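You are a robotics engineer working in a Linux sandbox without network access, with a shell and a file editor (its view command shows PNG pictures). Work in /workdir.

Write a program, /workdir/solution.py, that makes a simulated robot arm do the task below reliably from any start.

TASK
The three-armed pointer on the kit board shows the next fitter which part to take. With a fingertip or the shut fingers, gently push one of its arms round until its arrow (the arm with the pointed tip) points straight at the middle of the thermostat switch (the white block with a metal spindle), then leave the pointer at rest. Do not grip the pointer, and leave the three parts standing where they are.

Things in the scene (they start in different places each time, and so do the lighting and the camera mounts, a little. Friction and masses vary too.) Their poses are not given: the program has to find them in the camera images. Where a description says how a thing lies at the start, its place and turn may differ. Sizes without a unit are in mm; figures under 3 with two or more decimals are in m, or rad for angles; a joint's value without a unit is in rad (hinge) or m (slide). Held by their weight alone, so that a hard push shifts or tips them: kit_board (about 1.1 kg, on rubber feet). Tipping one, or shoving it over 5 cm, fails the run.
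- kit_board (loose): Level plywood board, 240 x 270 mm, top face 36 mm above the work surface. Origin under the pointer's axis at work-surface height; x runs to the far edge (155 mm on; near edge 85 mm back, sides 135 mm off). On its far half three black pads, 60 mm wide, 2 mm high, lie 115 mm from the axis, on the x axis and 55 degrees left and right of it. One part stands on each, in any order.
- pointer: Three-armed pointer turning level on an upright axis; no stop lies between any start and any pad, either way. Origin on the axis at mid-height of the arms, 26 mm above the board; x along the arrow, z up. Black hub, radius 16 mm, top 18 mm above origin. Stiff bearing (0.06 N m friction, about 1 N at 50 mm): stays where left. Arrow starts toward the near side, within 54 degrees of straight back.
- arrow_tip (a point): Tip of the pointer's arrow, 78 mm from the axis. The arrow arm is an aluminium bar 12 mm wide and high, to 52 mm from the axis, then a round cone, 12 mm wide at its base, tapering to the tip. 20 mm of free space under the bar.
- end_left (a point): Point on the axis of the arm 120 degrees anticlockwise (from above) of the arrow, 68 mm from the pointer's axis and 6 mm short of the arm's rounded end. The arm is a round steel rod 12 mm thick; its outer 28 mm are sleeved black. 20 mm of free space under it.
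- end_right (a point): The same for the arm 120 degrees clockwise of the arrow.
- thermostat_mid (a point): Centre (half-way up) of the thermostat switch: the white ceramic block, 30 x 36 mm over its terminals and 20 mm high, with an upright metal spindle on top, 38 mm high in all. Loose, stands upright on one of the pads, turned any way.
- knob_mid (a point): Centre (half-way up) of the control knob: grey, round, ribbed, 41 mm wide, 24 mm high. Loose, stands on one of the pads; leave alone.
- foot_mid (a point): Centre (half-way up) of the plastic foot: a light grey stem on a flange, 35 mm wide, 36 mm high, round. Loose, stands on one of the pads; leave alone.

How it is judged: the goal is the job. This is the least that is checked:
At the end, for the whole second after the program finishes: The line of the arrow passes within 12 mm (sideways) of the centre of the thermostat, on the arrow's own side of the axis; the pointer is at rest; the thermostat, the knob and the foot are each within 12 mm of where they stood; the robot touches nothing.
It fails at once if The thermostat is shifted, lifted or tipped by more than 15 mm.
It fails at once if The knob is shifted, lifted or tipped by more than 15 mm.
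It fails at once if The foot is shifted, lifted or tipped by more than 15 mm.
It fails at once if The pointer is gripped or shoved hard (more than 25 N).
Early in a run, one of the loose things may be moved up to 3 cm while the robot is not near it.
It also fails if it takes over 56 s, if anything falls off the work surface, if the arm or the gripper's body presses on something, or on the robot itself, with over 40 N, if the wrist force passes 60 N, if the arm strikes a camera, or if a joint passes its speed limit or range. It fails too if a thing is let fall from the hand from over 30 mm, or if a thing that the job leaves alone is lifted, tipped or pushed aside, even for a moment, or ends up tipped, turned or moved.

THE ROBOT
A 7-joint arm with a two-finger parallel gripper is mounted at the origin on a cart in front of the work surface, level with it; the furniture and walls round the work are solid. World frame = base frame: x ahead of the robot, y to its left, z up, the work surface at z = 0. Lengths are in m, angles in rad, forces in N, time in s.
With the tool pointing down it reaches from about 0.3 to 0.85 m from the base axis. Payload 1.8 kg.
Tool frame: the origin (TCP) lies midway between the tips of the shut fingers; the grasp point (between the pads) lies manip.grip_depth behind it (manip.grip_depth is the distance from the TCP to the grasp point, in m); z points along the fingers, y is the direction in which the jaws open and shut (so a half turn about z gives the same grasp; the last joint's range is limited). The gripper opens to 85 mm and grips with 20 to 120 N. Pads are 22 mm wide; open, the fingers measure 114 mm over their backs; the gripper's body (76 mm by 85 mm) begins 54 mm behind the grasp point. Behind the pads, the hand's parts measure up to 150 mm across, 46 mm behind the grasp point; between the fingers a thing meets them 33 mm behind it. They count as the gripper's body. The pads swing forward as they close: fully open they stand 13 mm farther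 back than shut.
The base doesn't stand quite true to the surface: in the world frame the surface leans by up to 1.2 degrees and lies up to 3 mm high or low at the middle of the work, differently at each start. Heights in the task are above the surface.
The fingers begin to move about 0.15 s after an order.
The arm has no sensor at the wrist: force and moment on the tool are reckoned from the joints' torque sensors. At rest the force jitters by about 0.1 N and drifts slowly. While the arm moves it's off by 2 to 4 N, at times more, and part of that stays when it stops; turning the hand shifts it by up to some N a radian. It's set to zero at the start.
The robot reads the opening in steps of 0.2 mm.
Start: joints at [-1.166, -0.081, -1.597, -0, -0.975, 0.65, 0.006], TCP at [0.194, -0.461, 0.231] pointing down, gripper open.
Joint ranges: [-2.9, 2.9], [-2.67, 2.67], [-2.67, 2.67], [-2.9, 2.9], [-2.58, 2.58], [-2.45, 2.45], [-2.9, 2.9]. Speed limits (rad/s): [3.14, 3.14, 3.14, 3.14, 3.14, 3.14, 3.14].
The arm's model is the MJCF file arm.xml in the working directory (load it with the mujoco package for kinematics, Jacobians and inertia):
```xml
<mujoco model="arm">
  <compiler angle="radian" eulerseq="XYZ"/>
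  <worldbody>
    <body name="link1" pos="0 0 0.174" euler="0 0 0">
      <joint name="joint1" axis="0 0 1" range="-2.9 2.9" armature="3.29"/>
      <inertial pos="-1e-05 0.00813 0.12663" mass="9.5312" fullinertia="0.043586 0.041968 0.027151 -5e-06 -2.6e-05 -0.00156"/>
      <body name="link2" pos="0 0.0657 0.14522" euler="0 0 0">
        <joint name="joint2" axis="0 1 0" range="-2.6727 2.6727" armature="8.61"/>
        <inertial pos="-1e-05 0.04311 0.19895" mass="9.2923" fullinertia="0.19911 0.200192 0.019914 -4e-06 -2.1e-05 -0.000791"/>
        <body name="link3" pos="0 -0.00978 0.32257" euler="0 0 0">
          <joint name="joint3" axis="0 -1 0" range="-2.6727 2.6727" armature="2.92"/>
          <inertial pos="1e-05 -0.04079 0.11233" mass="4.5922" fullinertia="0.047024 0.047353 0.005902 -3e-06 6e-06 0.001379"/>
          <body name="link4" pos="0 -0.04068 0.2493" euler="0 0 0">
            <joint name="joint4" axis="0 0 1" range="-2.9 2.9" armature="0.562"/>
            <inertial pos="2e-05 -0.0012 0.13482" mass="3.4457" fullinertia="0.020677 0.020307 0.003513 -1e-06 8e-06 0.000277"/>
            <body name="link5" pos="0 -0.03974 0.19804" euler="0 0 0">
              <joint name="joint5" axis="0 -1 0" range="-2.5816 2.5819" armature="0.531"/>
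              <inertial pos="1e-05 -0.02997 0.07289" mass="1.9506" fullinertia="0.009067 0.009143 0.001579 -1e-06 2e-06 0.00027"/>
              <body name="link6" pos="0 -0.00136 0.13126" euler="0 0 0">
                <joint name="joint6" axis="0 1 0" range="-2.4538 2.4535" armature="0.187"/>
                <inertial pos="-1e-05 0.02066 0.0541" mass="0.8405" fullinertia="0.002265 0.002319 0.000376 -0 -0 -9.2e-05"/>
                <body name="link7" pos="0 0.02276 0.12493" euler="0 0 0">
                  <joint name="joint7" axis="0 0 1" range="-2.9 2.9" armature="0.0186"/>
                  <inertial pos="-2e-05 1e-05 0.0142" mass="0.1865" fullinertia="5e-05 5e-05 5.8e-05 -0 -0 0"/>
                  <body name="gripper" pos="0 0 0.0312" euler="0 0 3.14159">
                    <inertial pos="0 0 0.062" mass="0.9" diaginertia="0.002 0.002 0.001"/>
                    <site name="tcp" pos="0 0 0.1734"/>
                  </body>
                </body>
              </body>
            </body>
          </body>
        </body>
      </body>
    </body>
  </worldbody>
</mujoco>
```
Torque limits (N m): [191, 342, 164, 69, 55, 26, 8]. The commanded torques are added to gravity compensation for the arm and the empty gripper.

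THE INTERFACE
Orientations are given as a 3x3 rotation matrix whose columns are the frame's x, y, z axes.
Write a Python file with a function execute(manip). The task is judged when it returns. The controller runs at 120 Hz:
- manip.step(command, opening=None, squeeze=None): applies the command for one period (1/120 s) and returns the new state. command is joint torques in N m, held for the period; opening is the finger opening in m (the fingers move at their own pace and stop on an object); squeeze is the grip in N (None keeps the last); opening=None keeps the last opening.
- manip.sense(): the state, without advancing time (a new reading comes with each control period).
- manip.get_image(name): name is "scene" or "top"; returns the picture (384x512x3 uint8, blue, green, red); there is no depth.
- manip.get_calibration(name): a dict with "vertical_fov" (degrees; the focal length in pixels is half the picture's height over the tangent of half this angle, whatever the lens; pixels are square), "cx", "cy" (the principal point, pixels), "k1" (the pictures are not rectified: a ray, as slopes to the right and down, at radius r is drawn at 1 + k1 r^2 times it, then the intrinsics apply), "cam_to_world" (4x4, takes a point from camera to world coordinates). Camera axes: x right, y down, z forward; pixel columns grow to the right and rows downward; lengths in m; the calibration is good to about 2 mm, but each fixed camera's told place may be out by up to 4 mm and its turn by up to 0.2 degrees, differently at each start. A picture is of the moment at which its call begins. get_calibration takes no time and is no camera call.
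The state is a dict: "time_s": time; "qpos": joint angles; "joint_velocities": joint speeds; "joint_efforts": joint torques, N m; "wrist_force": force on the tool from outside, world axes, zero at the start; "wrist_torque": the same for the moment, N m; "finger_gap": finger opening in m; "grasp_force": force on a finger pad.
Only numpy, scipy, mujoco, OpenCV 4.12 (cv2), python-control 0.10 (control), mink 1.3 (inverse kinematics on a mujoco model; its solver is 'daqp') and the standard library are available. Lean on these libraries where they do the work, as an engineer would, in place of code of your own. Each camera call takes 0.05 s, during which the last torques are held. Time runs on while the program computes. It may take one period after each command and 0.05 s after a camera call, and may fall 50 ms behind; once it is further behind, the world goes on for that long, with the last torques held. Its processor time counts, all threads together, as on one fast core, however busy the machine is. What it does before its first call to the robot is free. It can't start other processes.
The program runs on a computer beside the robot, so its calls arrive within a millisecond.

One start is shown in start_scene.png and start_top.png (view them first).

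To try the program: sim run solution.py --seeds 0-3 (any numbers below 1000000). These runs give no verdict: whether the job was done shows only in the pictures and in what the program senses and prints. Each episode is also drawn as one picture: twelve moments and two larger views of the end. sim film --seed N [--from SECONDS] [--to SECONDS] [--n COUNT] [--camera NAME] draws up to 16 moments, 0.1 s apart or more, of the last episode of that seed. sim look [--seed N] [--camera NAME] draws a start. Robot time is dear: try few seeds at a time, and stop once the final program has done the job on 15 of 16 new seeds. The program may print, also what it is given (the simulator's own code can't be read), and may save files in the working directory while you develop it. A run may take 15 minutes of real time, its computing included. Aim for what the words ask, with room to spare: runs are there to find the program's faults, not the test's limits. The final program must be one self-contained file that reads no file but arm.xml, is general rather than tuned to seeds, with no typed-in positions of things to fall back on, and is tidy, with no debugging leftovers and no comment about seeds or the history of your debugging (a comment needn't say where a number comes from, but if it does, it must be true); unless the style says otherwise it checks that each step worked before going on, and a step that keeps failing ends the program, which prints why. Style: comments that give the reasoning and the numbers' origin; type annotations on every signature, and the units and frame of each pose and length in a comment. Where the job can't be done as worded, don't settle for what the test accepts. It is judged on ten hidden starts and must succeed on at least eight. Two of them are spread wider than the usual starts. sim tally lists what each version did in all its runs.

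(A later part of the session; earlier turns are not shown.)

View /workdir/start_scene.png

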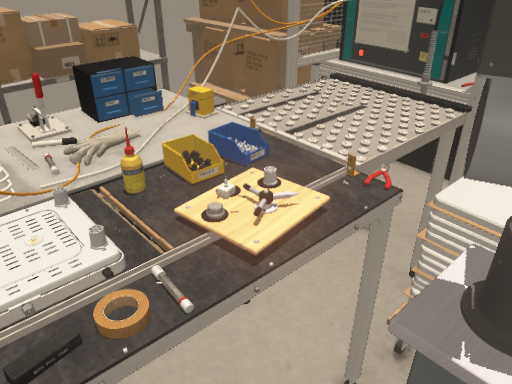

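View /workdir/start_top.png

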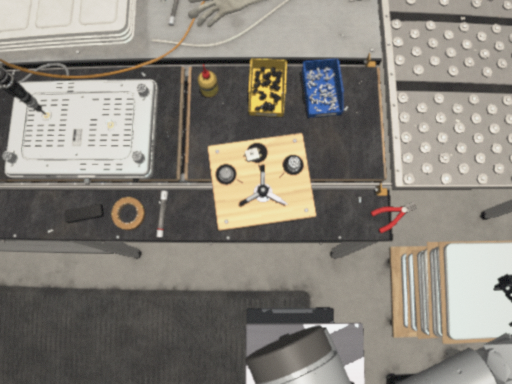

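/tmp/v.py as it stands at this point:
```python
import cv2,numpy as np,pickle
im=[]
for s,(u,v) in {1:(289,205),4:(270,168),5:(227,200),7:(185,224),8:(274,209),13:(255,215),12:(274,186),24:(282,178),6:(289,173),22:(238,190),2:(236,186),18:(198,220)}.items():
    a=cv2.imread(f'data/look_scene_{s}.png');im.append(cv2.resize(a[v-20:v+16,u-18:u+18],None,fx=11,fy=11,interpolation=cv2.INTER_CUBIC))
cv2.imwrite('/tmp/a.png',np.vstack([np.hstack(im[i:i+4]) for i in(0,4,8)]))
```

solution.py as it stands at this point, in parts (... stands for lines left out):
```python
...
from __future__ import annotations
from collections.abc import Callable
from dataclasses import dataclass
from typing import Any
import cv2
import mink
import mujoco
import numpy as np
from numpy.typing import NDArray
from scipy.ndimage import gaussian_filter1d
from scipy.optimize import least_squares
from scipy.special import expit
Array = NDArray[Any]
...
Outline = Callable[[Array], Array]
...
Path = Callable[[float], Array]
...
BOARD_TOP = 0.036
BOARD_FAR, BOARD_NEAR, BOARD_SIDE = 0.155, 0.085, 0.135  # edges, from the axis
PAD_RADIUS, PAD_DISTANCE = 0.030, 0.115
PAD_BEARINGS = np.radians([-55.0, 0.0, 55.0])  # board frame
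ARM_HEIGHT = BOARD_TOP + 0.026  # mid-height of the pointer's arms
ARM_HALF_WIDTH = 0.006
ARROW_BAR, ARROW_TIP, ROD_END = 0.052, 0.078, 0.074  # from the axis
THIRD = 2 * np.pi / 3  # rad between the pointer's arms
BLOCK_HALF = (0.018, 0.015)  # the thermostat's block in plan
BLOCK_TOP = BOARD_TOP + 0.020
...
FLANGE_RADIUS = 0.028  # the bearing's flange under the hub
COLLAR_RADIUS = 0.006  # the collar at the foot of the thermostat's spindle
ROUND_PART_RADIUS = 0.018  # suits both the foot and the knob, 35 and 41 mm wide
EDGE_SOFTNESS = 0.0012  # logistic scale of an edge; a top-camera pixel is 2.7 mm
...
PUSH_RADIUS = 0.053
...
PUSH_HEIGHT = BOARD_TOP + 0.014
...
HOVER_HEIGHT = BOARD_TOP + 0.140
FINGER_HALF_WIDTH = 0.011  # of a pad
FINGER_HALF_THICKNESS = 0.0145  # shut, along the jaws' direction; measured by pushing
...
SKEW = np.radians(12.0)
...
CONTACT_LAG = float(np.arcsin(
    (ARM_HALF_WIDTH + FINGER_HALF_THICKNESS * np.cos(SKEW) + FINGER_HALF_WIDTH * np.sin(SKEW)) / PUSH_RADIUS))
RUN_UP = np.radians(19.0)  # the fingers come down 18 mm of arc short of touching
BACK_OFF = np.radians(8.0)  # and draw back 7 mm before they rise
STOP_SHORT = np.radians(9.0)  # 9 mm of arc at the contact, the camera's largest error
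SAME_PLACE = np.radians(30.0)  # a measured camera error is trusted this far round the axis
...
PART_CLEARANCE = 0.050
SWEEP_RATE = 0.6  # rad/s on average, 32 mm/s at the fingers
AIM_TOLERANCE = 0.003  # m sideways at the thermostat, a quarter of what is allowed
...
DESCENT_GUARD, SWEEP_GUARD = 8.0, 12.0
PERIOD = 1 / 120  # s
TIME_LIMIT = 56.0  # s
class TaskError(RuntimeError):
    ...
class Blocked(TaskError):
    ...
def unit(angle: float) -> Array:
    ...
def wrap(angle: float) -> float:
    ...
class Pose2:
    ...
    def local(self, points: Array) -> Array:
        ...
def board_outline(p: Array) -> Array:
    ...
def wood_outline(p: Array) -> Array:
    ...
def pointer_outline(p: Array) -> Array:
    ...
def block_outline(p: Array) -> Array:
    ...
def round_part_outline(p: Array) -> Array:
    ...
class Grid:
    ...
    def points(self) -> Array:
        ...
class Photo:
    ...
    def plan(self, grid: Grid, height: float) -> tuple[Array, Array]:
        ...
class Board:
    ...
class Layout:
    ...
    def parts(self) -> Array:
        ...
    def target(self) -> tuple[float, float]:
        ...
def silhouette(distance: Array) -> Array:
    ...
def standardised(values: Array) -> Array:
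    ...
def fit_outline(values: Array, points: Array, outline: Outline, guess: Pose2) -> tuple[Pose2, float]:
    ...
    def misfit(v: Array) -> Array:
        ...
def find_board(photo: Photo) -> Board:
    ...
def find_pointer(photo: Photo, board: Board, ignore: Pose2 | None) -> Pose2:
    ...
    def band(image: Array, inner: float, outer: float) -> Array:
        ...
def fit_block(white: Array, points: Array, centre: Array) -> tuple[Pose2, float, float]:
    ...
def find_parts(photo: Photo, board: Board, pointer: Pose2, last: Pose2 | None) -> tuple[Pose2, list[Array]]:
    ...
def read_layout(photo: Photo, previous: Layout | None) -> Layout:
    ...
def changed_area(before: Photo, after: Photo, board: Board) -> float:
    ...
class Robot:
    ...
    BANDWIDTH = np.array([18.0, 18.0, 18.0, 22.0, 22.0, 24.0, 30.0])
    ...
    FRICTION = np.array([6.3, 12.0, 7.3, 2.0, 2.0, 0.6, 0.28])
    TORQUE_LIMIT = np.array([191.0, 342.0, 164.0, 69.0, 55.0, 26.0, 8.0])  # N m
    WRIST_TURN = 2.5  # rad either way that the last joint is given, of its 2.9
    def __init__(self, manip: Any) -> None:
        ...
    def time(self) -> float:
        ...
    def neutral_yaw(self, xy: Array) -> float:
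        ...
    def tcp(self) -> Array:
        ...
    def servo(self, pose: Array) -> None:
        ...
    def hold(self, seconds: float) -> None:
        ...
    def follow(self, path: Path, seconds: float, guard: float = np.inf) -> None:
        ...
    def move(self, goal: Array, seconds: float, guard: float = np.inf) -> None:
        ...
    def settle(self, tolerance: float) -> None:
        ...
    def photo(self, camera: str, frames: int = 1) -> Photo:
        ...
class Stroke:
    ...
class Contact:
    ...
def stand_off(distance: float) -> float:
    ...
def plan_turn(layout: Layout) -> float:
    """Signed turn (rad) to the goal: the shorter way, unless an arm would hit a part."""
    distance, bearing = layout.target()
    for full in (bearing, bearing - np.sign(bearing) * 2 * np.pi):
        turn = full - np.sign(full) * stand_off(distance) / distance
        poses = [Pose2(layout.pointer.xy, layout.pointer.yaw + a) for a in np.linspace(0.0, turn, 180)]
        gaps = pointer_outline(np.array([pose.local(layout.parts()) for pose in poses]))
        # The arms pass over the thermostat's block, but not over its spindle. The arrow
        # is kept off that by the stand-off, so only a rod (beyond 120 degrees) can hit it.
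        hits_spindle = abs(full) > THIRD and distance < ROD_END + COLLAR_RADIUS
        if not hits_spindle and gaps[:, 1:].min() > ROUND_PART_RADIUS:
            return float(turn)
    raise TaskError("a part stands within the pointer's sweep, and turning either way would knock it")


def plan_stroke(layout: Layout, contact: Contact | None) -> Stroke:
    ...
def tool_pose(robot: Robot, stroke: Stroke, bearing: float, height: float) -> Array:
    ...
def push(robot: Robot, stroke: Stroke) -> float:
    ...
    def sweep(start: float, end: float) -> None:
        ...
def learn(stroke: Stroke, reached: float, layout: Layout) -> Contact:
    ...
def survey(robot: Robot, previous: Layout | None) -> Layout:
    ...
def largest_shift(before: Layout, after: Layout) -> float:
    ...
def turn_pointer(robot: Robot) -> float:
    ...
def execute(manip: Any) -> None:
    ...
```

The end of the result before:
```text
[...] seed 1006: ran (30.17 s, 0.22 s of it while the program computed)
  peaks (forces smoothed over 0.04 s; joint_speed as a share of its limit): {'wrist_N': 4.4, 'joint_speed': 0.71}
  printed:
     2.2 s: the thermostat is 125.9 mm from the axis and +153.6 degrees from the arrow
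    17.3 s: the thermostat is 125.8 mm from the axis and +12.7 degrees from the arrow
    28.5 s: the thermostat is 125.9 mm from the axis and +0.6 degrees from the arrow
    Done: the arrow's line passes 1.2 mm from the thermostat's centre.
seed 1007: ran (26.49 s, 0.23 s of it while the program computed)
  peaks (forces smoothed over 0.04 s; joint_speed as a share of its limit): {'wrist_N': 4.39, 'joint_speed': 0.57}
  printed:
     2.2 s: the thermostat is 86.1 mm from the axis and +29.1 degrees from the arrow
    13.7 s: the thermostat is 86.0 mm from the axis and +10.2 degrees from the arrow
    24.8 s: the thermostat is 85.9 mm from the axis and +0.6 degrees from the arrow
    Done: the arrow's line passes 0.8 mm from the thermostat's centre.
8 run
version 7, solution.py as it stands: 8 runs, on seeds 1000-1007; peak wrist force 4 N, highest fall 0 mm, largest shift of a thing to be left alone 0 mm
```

```bash
cd /workdir; sim film --seed 1000 --from 1.5 --to 4.7 --n 2 --camera scene; cat > ends.py <<'E'
import cv2,glob,sys,numpy as np,os
ims=[]
for s in sys.argv[1:]:
    f=max(glob.glob(f'pics/film_*_{s}.png'),key=os.path.getmtime);a=cv2.imread(f)[675:,:600]
    h=a.astype(int);m=((h[...,2]>190)&(h[...,1]>150)&(h[...,1]-h[...,0]>25)&(h[...,0]>80)).astype('u1');m[:110]=0;m[300:]=0
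    n,l,st,c=cv2.connectedComponentsWithStats(m);x,y=c[1+st[1:,4].argmax()].astype(int)
    i=cv2.resize(a[y-70:y+70,x-70:x+70],None,fx=3.4,fy=3.4,interpolation=cv2.INTER_CUBIC);cv2.putText(i,s,(5,20),0,.7,(0,255,255),2);ims.append(i)
cv2.imwrite('/tmp/a.png',np.vstack([np.hstack(ims[i:i+4]) for i in range(0,len(ims),4)]))
E
python ends.py $(seq 1000 1007); cp $(ls -t pics/part_*_1000.png|head -1) /tmp/b.png
```

View /tmp/a.png

View /tmp/b.png

```text
picture: /workdir/pics/part_1_1000.png
```

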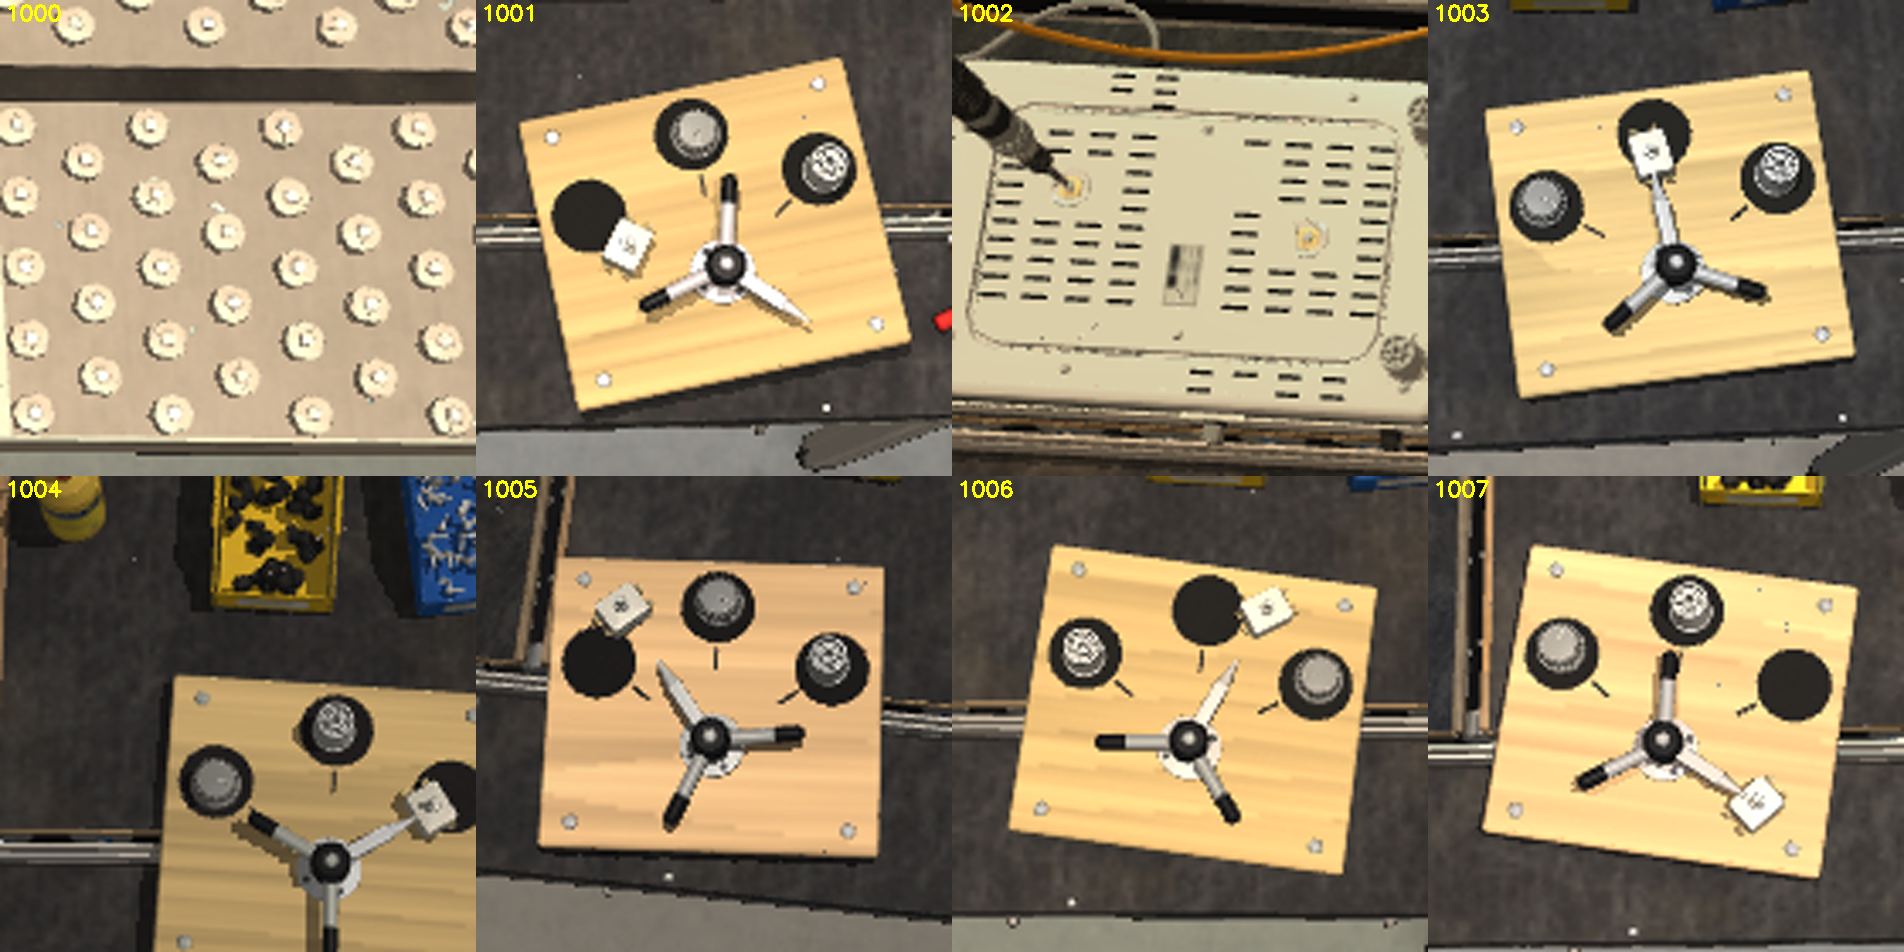

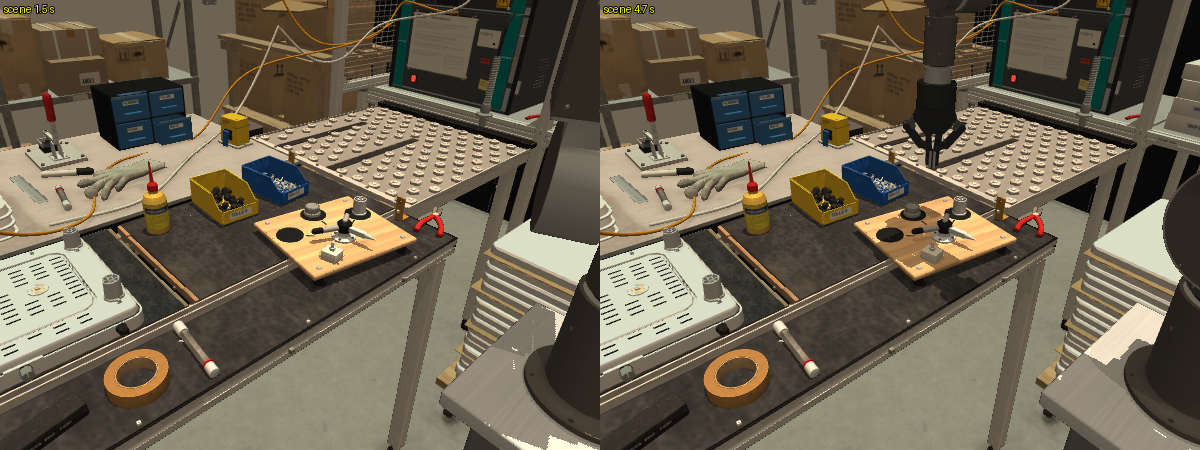

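```bash
cd /workdir; sim run solution.py --seeds 1008-1015 | grep -v drawn; sim tally | tail -1; python - <<'E'
s=open('ends.py').read()
s=s.replace("m=((h[...,2]>190)&(h[...,1]>150)&(h[...,1]-h[...,0]>25)&(h[...,0]>80)).astype('u1');m[:110]=0;m[300:]=0","m=((h[...,2]>120)&(h[...,0]<.72*h[...,2])&(h[...,0]>.3*h[...,2])).astype('u1');m[:120]=0;m[300:]=0;m[:,:190]=0;m[:,450:]=0")
open('ends.py','w').write(s)
E
python ends.py 1000 1002 1004 1001 $(seq 1008 1015)
```

View /tmp/a.png

```text
seed 1008: ran (30.57 s, 0.24 s of it while the program computed)
  peaks (forces smoothed over 0.04 s; joint_speed as a share of its limit): {'wrist_N': 4.4, 'joint_speed': 0.51}
  printed:
     2.2 s: the thermostat is 102.3 mm from the axis and -171.2 degrees from the arrow
    17.8 s: the thermostat is 101.9 mm from the axis and -8.1 degrees from the arrow
    28.9 s: the thermostat is 101.9 mm from the axis and +0.7 degrees from the arrow
    Done: the arrow's line passes 1.2 mm from the thermostat's centre.
seed 1009: ran (30.71 s, 0.23 s of it while the program computed)
  peaks (forces smoothed over 0.04 s; joint_speed as a share of its limit): {'wrist_N': 4.39, 'joint_speed': 0.71}
  printed:
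     2.2 s: the thermostat is 102.9 mm from the axis and +175.3 degrees from the arrow
    17.9 s: the thermostat is 102.6 mm from the axis and +9.3 degrees from the arrow
    29.0 s: the thermostat is 102.6 mm from the axis and +1.1 degrees from the arrow
    Done: the arrow's line passes 2.0 mm from the thermostat's centre.
seed 1010: ran (42.01 s, 0.32 s of it while the program computed)
  peaks (forces smoothed over 0.04 s; joint_speed as a share of its limit): {'wrist_N': 4.4, 'joint_speed': 0.55}
  printed:
     2.2 s: the thermostat is 86.6 mm from the axis and +179.2 degrees from the arrow
    18.0 s: a part has moved by 8 mm since the last survey
    18.0 s: the thermostat is 89.2 mm from the axis and +17.3 degrees from the arrow
    29.1 s: the thermostat is 89.0 mm from the axis and +11.3 degrees from the arrow
    40.3 s: the thermostat is 89.4 mm from the axis and -0.2 degrees from the arrow
    Done: the arrow's line passes 0.3 mm from the thermostat's centre.
seed 1011: ran (35.73 s, 0.3 s of it while the program computed)
  peaks (forces smoothed over 0.04 s; joint_speed as a share of its limit): {'wrist_N': 4.39, 'joint_speed': 0.45}
  printed:
     2.2 s: the thermostat is 94.6 mm from the axis and -165.5 degrees from the arrow
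     4.8 s: stroke given up, something moved since the survey
     7.8 s: the thermostat is 94.6 mm from the axis and -165.5 degrees from the arrow
    23.1 s: the thermostat is 94.3 mm from the axis and -7.0 degrees from the arrow
    34.1 s: the thermostat is 94.4 mm from the axis and -0.4 degrees from the arrow
    Done: the arrow's line passes 0.6 mm from the thermostat's centre.
seed 1012: ran (28.17 s, 0.22 s of it while the program computed)
  peaks (forces smoothed over 0.04 s; joint_speed as a share of its limit): {'wrist_N': 4.38, 'joint_speed': 0.4}
  printed:
     2.2 s: the thermostat is 101.9 mm from the axis and -84.1 degrees from the arrow
    15.2 s: the thermostat is 102.5 mm from the axis and -14.1 degrees from the arrow
    26.5 s: the thermostat is 102.0 mm from the axis and +0.1 degrees from the arrow
    Done: the arrow's line passes 0.2 mm from the thermostat's centre.
seed 1013: ran (30.72 s, 0.23 s of it while the program computed)
  peaks (forces smoothed over 0.04 s; joint_speed as a share of its limit): {'wrist_N': 4.38, 'joint_speed': 0.62}
  printed:
     2.2 s: the thermostat is 120.7 mm from the axis and +171.2 degrees from the arrow
    17.8 s: the thermostat is 119.9 mm from the axis and +13.7 degrees from the arrow
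    29.0 s: the thermostat is 119.9 mm from the axis and +0.4 degrees from the arrow
    Done: the arrow's line passes 0.7 mm from the thermostat's centre.
seed 1014: ran (27.97 s, 0.23 s of it while the program computed)
  peaks (forces smoothed over 0.04 s; joint_speed as a share of its limit): {'wrist_N': 4.39, 'joint_speed': 0.58}
  printed:
     2.2 s: the thermostat is 80.4 mm from the axis and +82.4 degrees from the arrow
    15.1 s: the thermostat is 80.1 mm from the axis and +16.1 degrees from the arrow
    26.3 s: the thermostat is 80.0 mm from the axis and +4.3 degrees from the arrow
    Done: the arrow's line passes 6.0 mm from the thermostat's centre.
seed 1015: ran (31.09 s, 0.23 s of it while the program computed)
  peaks (forces smoothed over 0.04 s; joint_speed as a share of its limit): {'wrist_N': 4.39, 'joint_speed': 0.69}
  printed:
     2.2 s: the thermostat is 113.2 mm from the axis and +166.0 degrees from the arrow
    18.1 s: the thermostat is 112.2 mm from the axis and +14.5 degrees from the arrow
    29.4 s: the thermostat is 112.0 mm from the axis and +0.9 degrees from the arrow
    Done: the arrow's line passes 1.7 mm from the thermostat's centre.
8 run
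version 7, solution.py as it stands: 16 runs, on seeds 1000-1015; peak wrist force 4 N, highest fall 0 mm, largest shift of a thing to be left alone 8 mm
```

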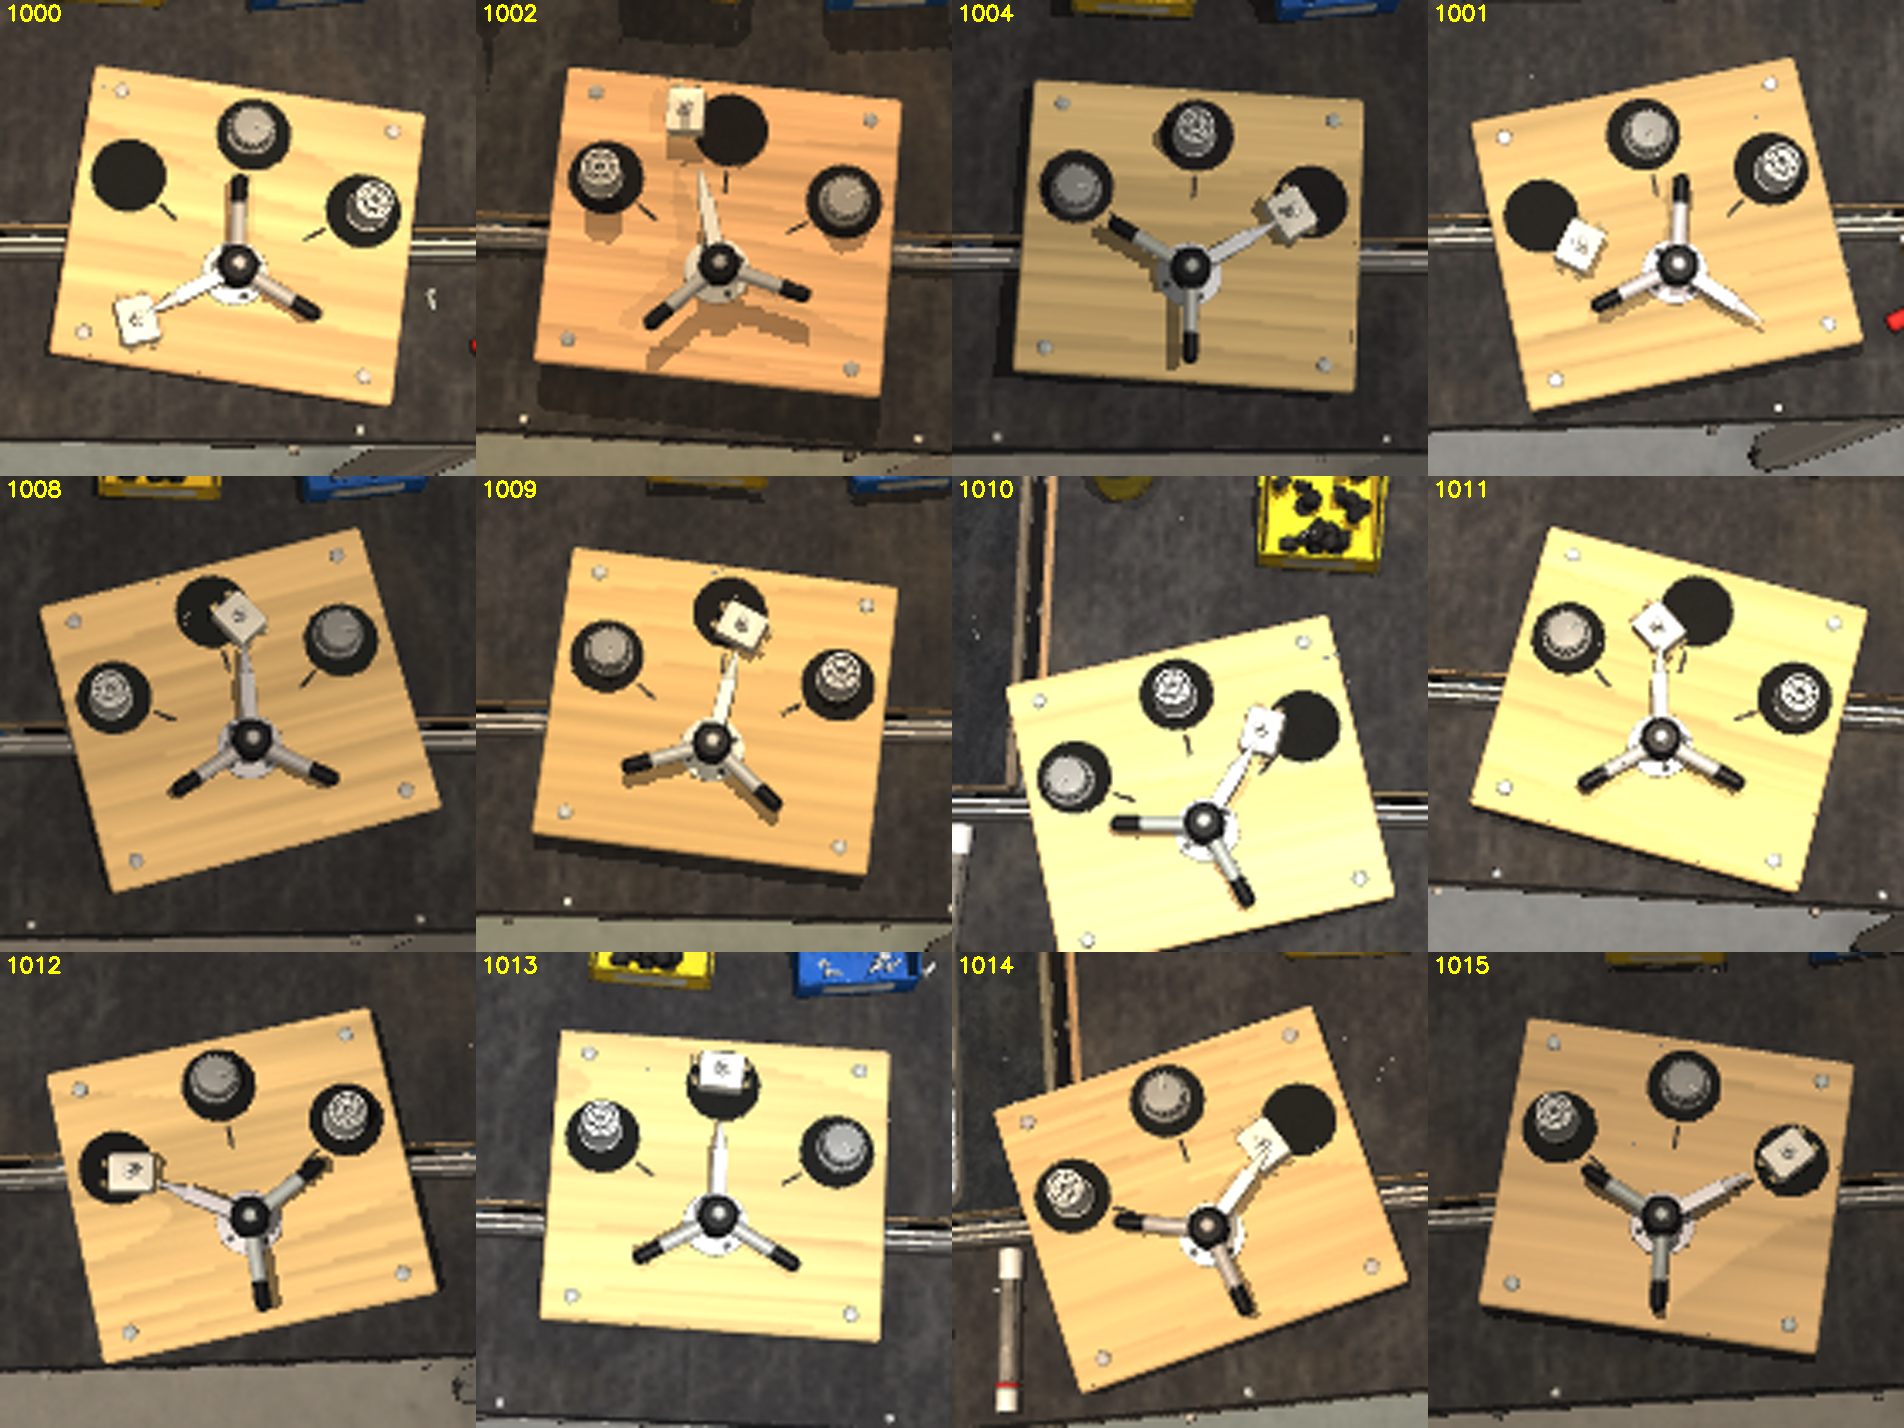

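```bash
cd /workdir; f=$(sim film --seed 1010 --from 8.6 --to 11.6 --n 16 --camera scene | awk '{print $2}'); g=$(sim film --seed 1010 --from 0 --to 18 --n 2 --camera top | awk '{print $2}'); python -c "
import cv2,numpy as np
a=cv2.imread('$f');print(a.shape);H,W=a.shape[0]//4,a.shape[1]//4
t=[cv2.resize(a[i*H:(i+1)*H,j*W:(j+1)*W][int(.4*H):int(.72*H),int(.3*W):int(.62*W)],(480,360),interpolation=cv2.INTER_CUBIC) for i in range(4) for j in range(4)]
cv2.imwrite('/tmp/a.png',np.vstack([np.hstack(t[i:i+4]) for i in range(0,16,4)]))
b=cv2.imread('$g');print(b.shape)
cv2.imwrite('/tmp/b.png',np.hstack([cv2.resize(b[140:300,o+200:o+360],None,fx=5,fy=5,interpolation=cv2.INTER_CUBIC) for o in (0,600)]))"
```

View /tmp/a.png

View /tmp/b.png

```text
(900, 1200, 3)
(450, 1200, 3)
```

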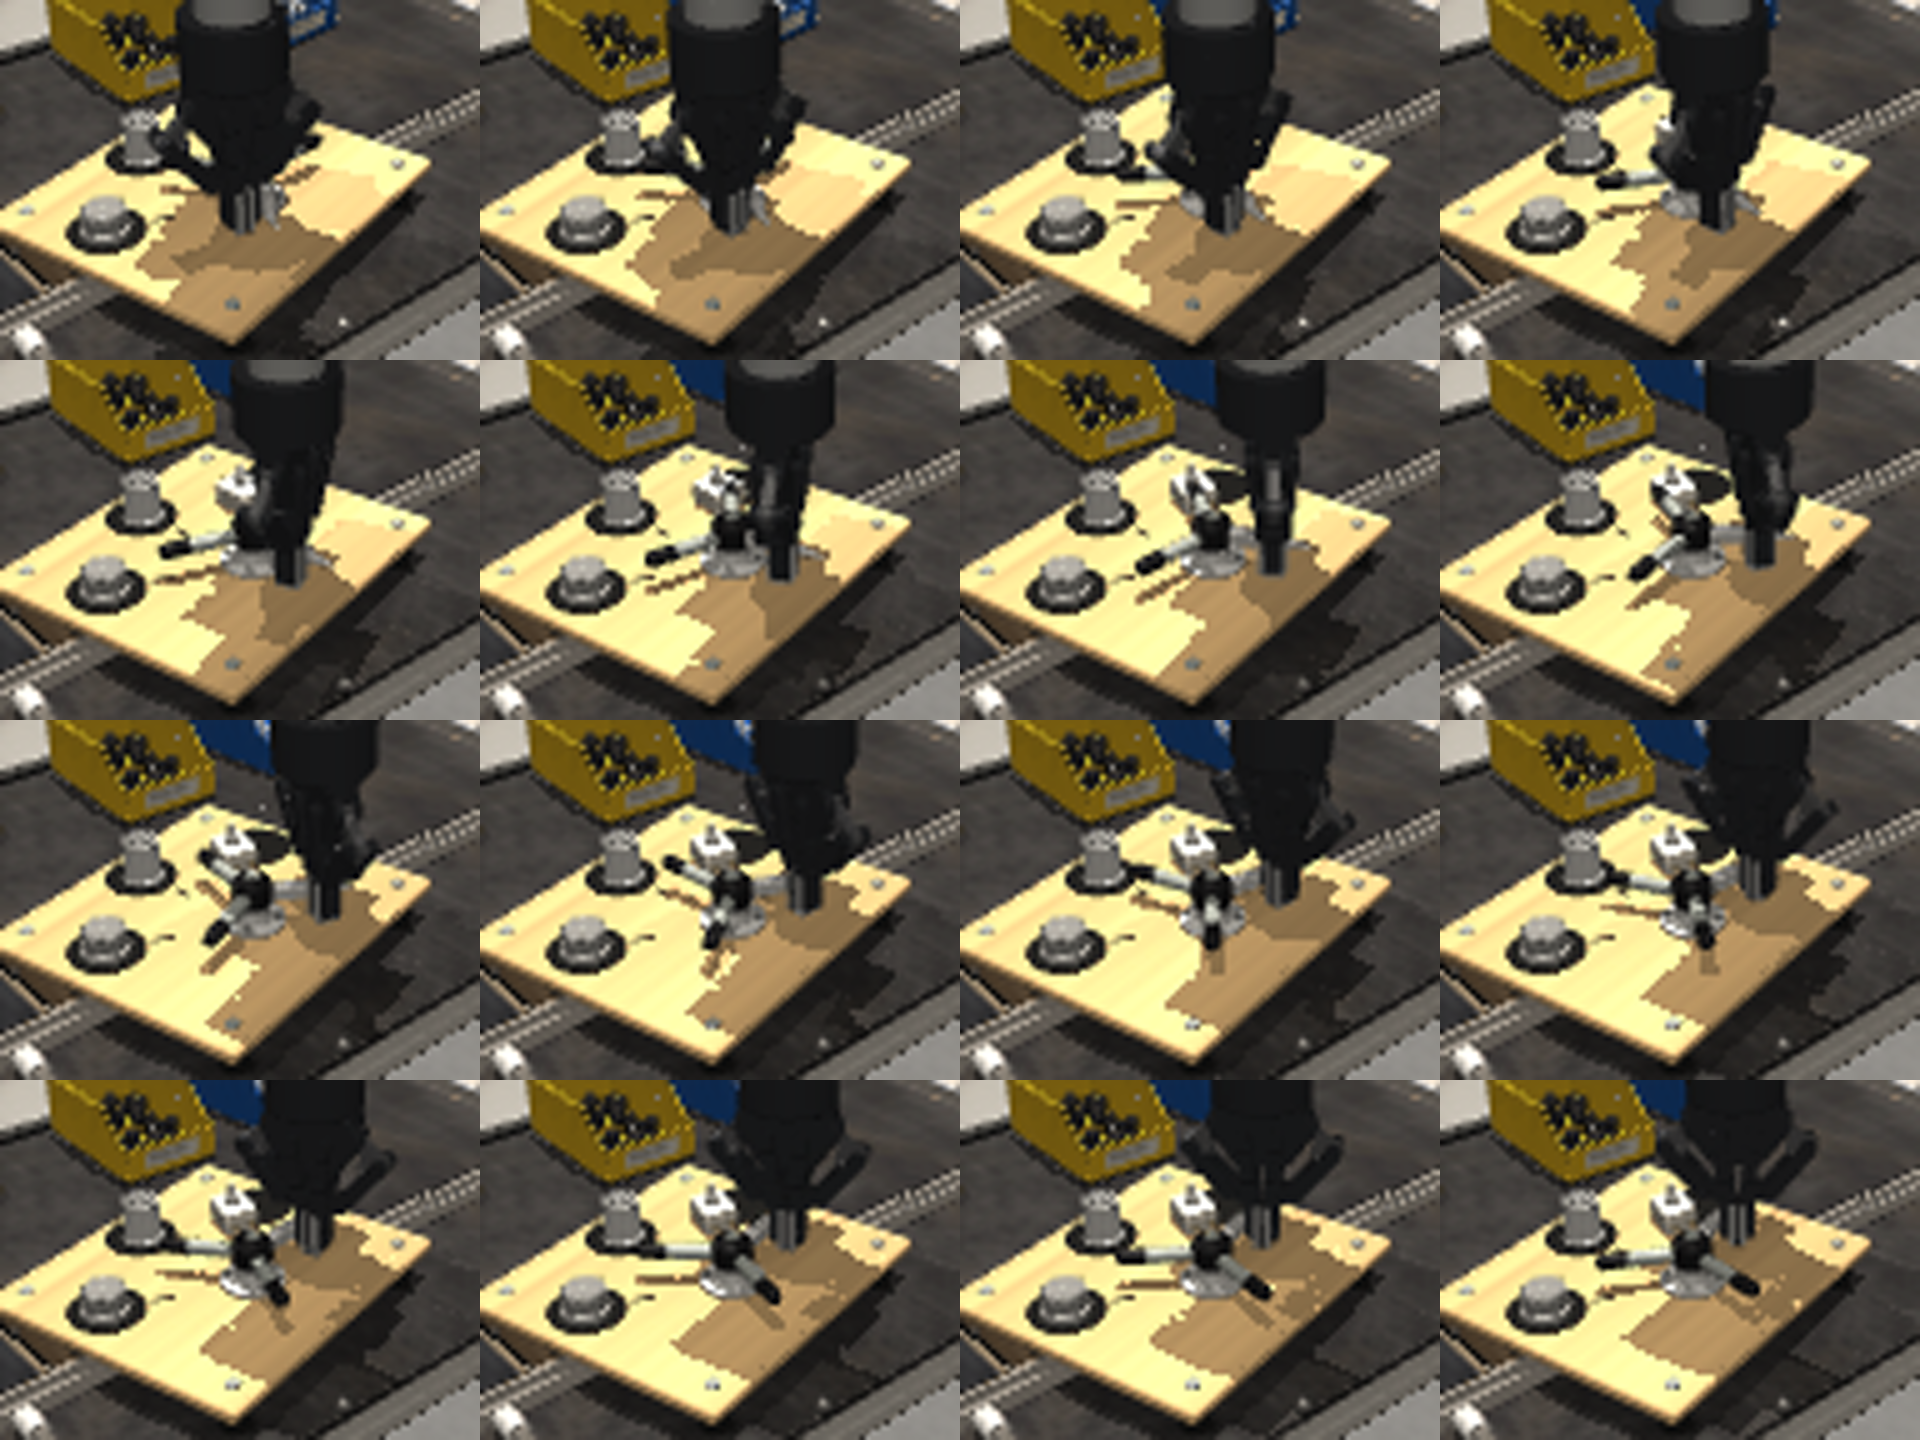

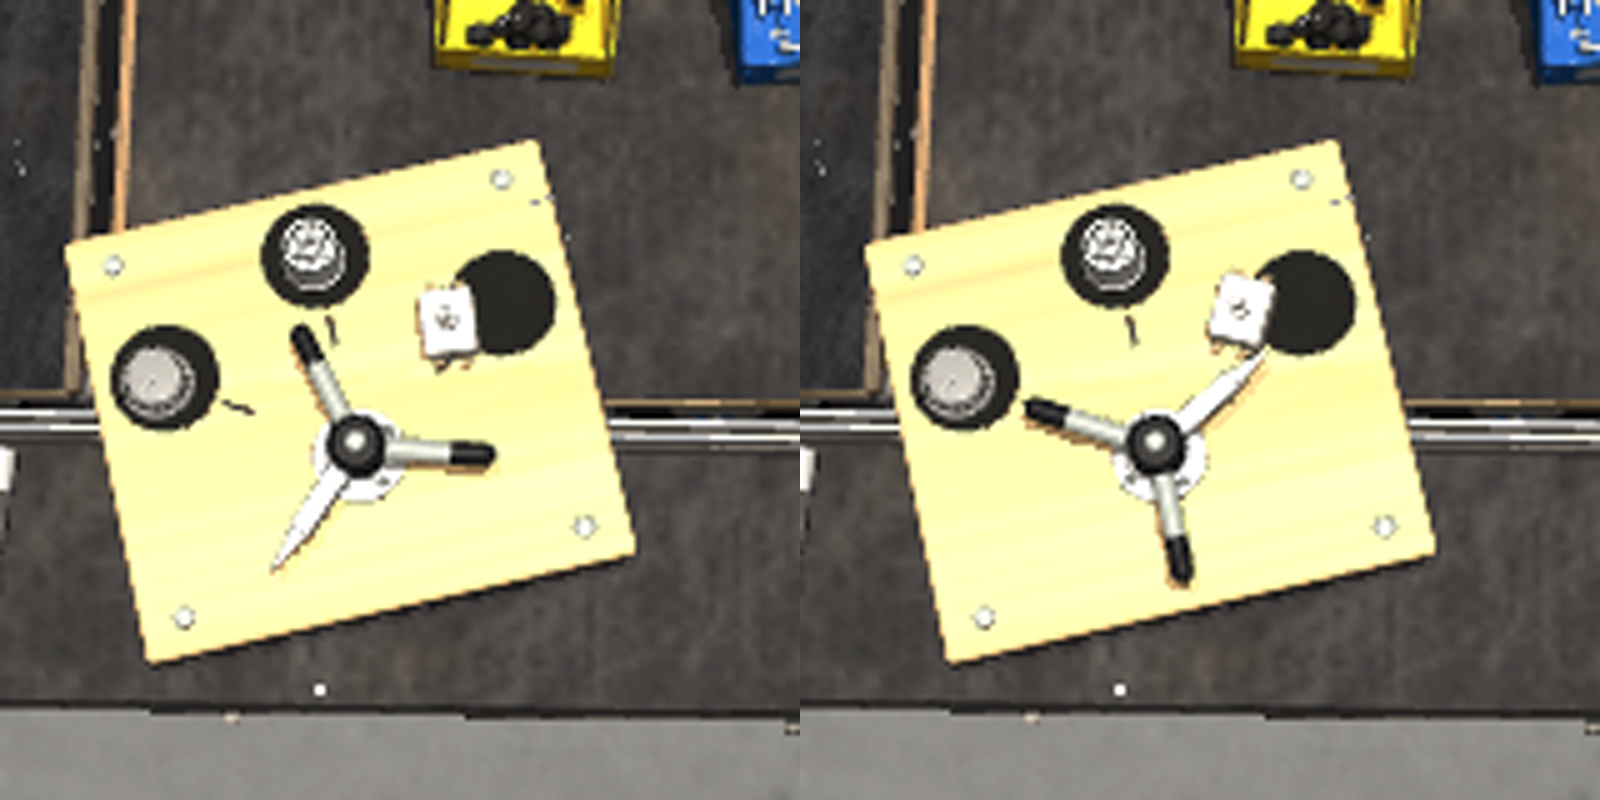

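```bash
cd /workdir; for s in $(seq 1000 1015) 200 202 204; do f=$(sim look --seed $s --camera top | awk '{print $2}'); mv $f data/look_top_$s.png; done; cat > t8.py <<'E'
from solution import *
import pickle,glob
from scipy.optimize import linprog
def overlap(L):
    own=np.dstack(np.meshgrid(*(np.linspace(-h,h,19) for h in BLOCK_HALF))).reshape(-1,2)
    c,s=unit(L.thermostat.yaw);W=L.thermostat.xy+own@np.array([[c,s],[-s,c]]);B=L.board.pose.local(W)
    sup=.002*(np.min([np.linalg.norm(B-PAD_DISTANCE*unit(a),axis=1) for a in PAD_BEARINGS],axis=0)<PAD_RADIUS)
    A=np.c_[np.ones(len(own)),own];x=linprog([1,0,0],A_ub=-A,b_ub=-sup,bounds=(None,None)).x
    r=np.linalg.norm(W-L.pointer.xy,axis=1);u=np.clip(r-.068,0,None)
    h=A@x+.020
    return 1e3*(.006-np.hypot(u,.026-h)).max(),x
cal=pickle.load(open('data/cap_6.pkl','rb'))['top'][0]
cal['cam_to_world']=np.array([[0,-.98,.199,.255],[-1,0,0,.11],[0,-.199,-.98,1.378],[0,0,0,1]])
for s in [*range(1,161),200,202,204,*range(1000,1016)]:
    L=read_layout(Photo(cv2.imread(f'data/look_top_{s}.png').astype('f4'),cal),None);d,b=L.target();o,x=overlap(L)
    if abs(b)>1.9 and o>-1.5:print(s,'r %.1f b %.0f overlap %.2f'%(d*1e3,np.degrees(b),o),(x*[1e3,57,57]).round(1))
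for f in sorted(glob.glob('data/run_*')):
    p=[p for p in pickle.load(open(f,'rb'))['photos'] if p[1]=='top'][0];L=read_layout(Photo(p[2].astype('f4'),p[3]),None);d,b=L.target()
    print('run r %.1f b %.0f overlap %.2f'%(d*1e3,np.degrees(b),overlap(L)[0]))
E
python t8.py
```

```text
6 r 78.8 b -167 overlap 1.34 [ 1.1 -1.8 -2.1]
23 r 78.4 b -158 overlap 1.08 [ 1.3  1.6 -2.9]
37 r 91.1 b 174 overlap 0.91 [ 1.5  3.2 -1.9]
42 r 94.4 b 175 overlap -0.37 [2. 0. 0.]
51 r 80.8 b -178 overlap 0.86 [ 1.6  3.4 -2. ]
52 r 87.6 b 152 overlap 1.20 [ 1.3 -2.1 -2.5]
67 r 78.5 b -164 overlap 0.46 [ 1.4 -0.  -5.3]
72 r 74.1 b 164 overlap 1.23 [ 1.2  1.8 -2.2]
96 r 88.6 b 178 overlap 0.36 [ 1.5 -2.8 -2.3]
109 r 93.3 b 154 overlap 0.03 [2. 0. 0.]
113 r 86.0 b -156 overlap 2.00 [2. 0. 0.]
115 r 87.7 b -152 overlap 0.16 [1.7 3.7 2.2]
128 r 93.0 b -173 overlap 0.14 [ 1.9 -3.9  2.4]
131 r 83.4 b 166 overlap 0.40 [ 1.8 -5.7 -0. ]
136 r 79.7 b 179 overlap 1.31 [ 1.2 -2.  -2.4]
140 r 88.6 b 146 overlap 0.47 [ 1.2 -0.  -4.6]
142 r 86.8 b -177 overlap 0.83 [ 1.7 -4.3  1.3]
148 r 85.0 b -151 overlap 0.00 [-0.  0.  0.]
1001 r 79.6 b -160 overlap 0.43 [ 1.3 -0.  -4.9]
1010 r 86.7 b 179 overlap 0.55 [ 1.9  2.  -4.7]
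1011 r 93.9 b -166 overlap -0.52 [ 1.5 -0.  -5.7]
run r 132.5 b 154 overlap -35.61
run r 78.3 b -167 overlap 1.37
run r 85.9 b -156 overlap 2.00
run r 83.6 b 166 overlap 0.40
run r 79.3 b -178 overlap 0.95
run r 78.8 b 81 overlap 0.64
run r 70.7 b 179 overlap 0.00
run r 102.4 b -169 overlap -5.78
run r 138.6 b -94 overlap -45.24
run r 115.0 b 167 overlap -18.02
run r 102.8 b 172 overlap -6.54
run r 102.4 b -169 overlap -5.78
run r 102.8 b 172 overlap -6.54
run r 78.8 b 81 overlap 0.64
run r 94.4 b 175 overlap -0.40
```

```bash
cd /workdir; cp solution.py /tmp/old.py; python - <<'E'
import ast
s=open('solution.py').read()
a='''        # The arms pass over the thermostat's block, but not over its spindle. The arrow
        # is kept off that by the stand-off, so only a rod (beyond 120 degrees) can hit it.
'''
assert a in s
s=s.replace(a,'''        # The stand-off keeps the arrow off the spindle, so only a rod can hit it, in a
        # turn of over 120 degrees. The block is as high as the space under the arms: a rod
        # may graze one propped on a pad's edge, which is too fine for the camera to foresee.
''')
open('solution.py','w').write(s);print('same code:',ast.dump(ast.parse(s))==ast.dump(ast.parse(open('/tmp/old.py').read())))
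from solution import *
import pickle
cal=pickle.load(open('data/cap_6.pkl','rb'))['top'][0]
cal['cam_to_world']=np.array([[0,-.98,.199,.255],[-1,0,0,.11],[0,-.199,-.98,1.378],[0,0,0,1]])
for k in range(1000,1016):
    d,b=read_layout(Photo(cv2.imread(f'data/look_top_{k}.png').astype('f4'),cal),None).target();print(k,'%.1f %.1f'%(d*1e3,np.degrees(b)),end=' | ')
E
echo; sim run solution.py --seeds 1016-1019 | grep -v drawn; sim tally | tail -2; python ends.py 1016 1017 1018 1019; mkdir -p dev; mv t?.py vis.py cap.py dbg*.py plot.py show.py ends.py dev/; ls
```

View /tmp/a.png

```text
same code: True
1000 87.5 -70.5 | 1001 79.6 -160.1 | 1002 130.3 162.8 | 1003 96.2 -179.2 | 1004 93.7 95.5 | 1005 129.7 -108.8 | 1006 125.3 153.5 | 1007 86.9 29.2 | 1008 102.9 -171.2 | 1009 102.5 175.3 | 1010 86.7 179.1 | 1011 93.9 -165.7 | 1012 101.8 -84.1 | 1013 121.6 171.1 | 1014 81.0 82.1 | 1015 113.5 165.8 | 
seed 1016: ran (30.07 s, 0.25 s of it while the program computed)
  peaks (forces smoothed over 0.04 s; joint_speed as a share of its limit): {'wrist_N': 4.4, 'joint_speed': 0.65}
  printed:
     2.2 s: the thermostat is 142.9 mm from the axis and +147.3 degrees from the arrow
    17.1 s: the thermostat is 141.8 mm from the axis and +14.5 degrees from the arrow
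    28.4 s: the thermostat is 142.1 mm from the axis and -0.4 degrees from the arrow
    Done: the arrow's line passes 0.9 mm from the thermostat's centre.
seed 1017: ran (30.59 s, 0.24 s of it while the program computed)
  peaks (forces smoothed over 0.04 s; joint_speed as a share of its limit): {'wrist_N': 4.38, 'joint_speed': 0.57}
  printed:
     2.2 s: the thermostat is 98.3 mm from the axis and -172.8 degrees from the arrow
    17.8 s: the thermostat is 97.4 mm from the axis and -7.5 degrees from the arrow
    28.9 s: the thermostat is 97.6 mm from the axis and +0.8 degrees from the arrow
    Done: the arrow's line passes 1.3 mm from the thermostat's centre.
seed 1018: ran (30.08 s, 0.24 s of it while the program computed)
  peaks (forces smoothed over 0.04 s; joint_speed as a share of its limit): {'wrist_N': 4.37, 'joint_speed': 0.49}
  printed:
     2.2 s: the thermostat is 86.6 mm from the axis and -151.3 degrees from the arrow
    17.2 s: the thermostat is 86.2 mm from the axis and -11.4 degrees from the arrow
    28.4 s: the thermostat is 86.2 mm from the axis and +0.7 degrees from the arrow
    Done: the arrow's line passes 1.0 mm from the thermostat's centre.
seed 1019: ran (39.18 s, 0.33 s of it while the program computed)
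  peaks (forces smoothed over 0.04 s; joint_speed as a share of its limit): {'wrist_N': 4.39, 'joint_speed': 0.43}
  printed:
     2.2 s: the thermostat is 128.8 mm from the axis and -91.5 degrees from the arrow
    15.5 s: the thermostat is 128.7 mm from the axis and -8.9 degrees from the arrow
    26.6 s: the thermostat is 128.7 mm from the axis and -1.5 degrees from the arrow
    37.5 s: the thermostat is 128.9 mm from the axis and -0.5 degrees from the arrow
    Done: the arrow's line passes 1.0 mm from the thermostat's centre.
4 run
version 7, solution.py: 16 runs, on seeds 1000-1015; peak wrist force 4 N, highest fall 0 mm, largest shift of a thing to be left alone 8 mm
version 8, solution.py as it stands: 4 runs, on seeds 1016-1019; peak wrist force 4 N, highest fall 0 mm, largest shift of a thing to be left alone 0 mm
arm.xml
data
dev
pics
solution.py
start_scene.png
start_top.png
```

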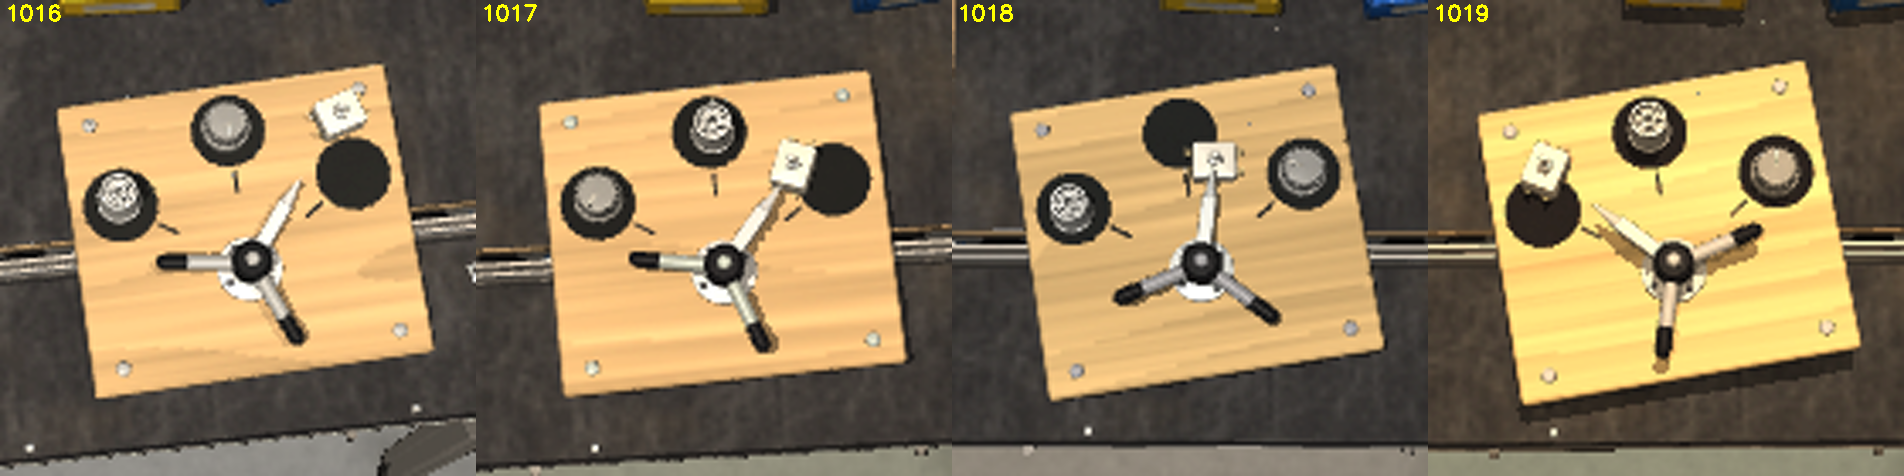

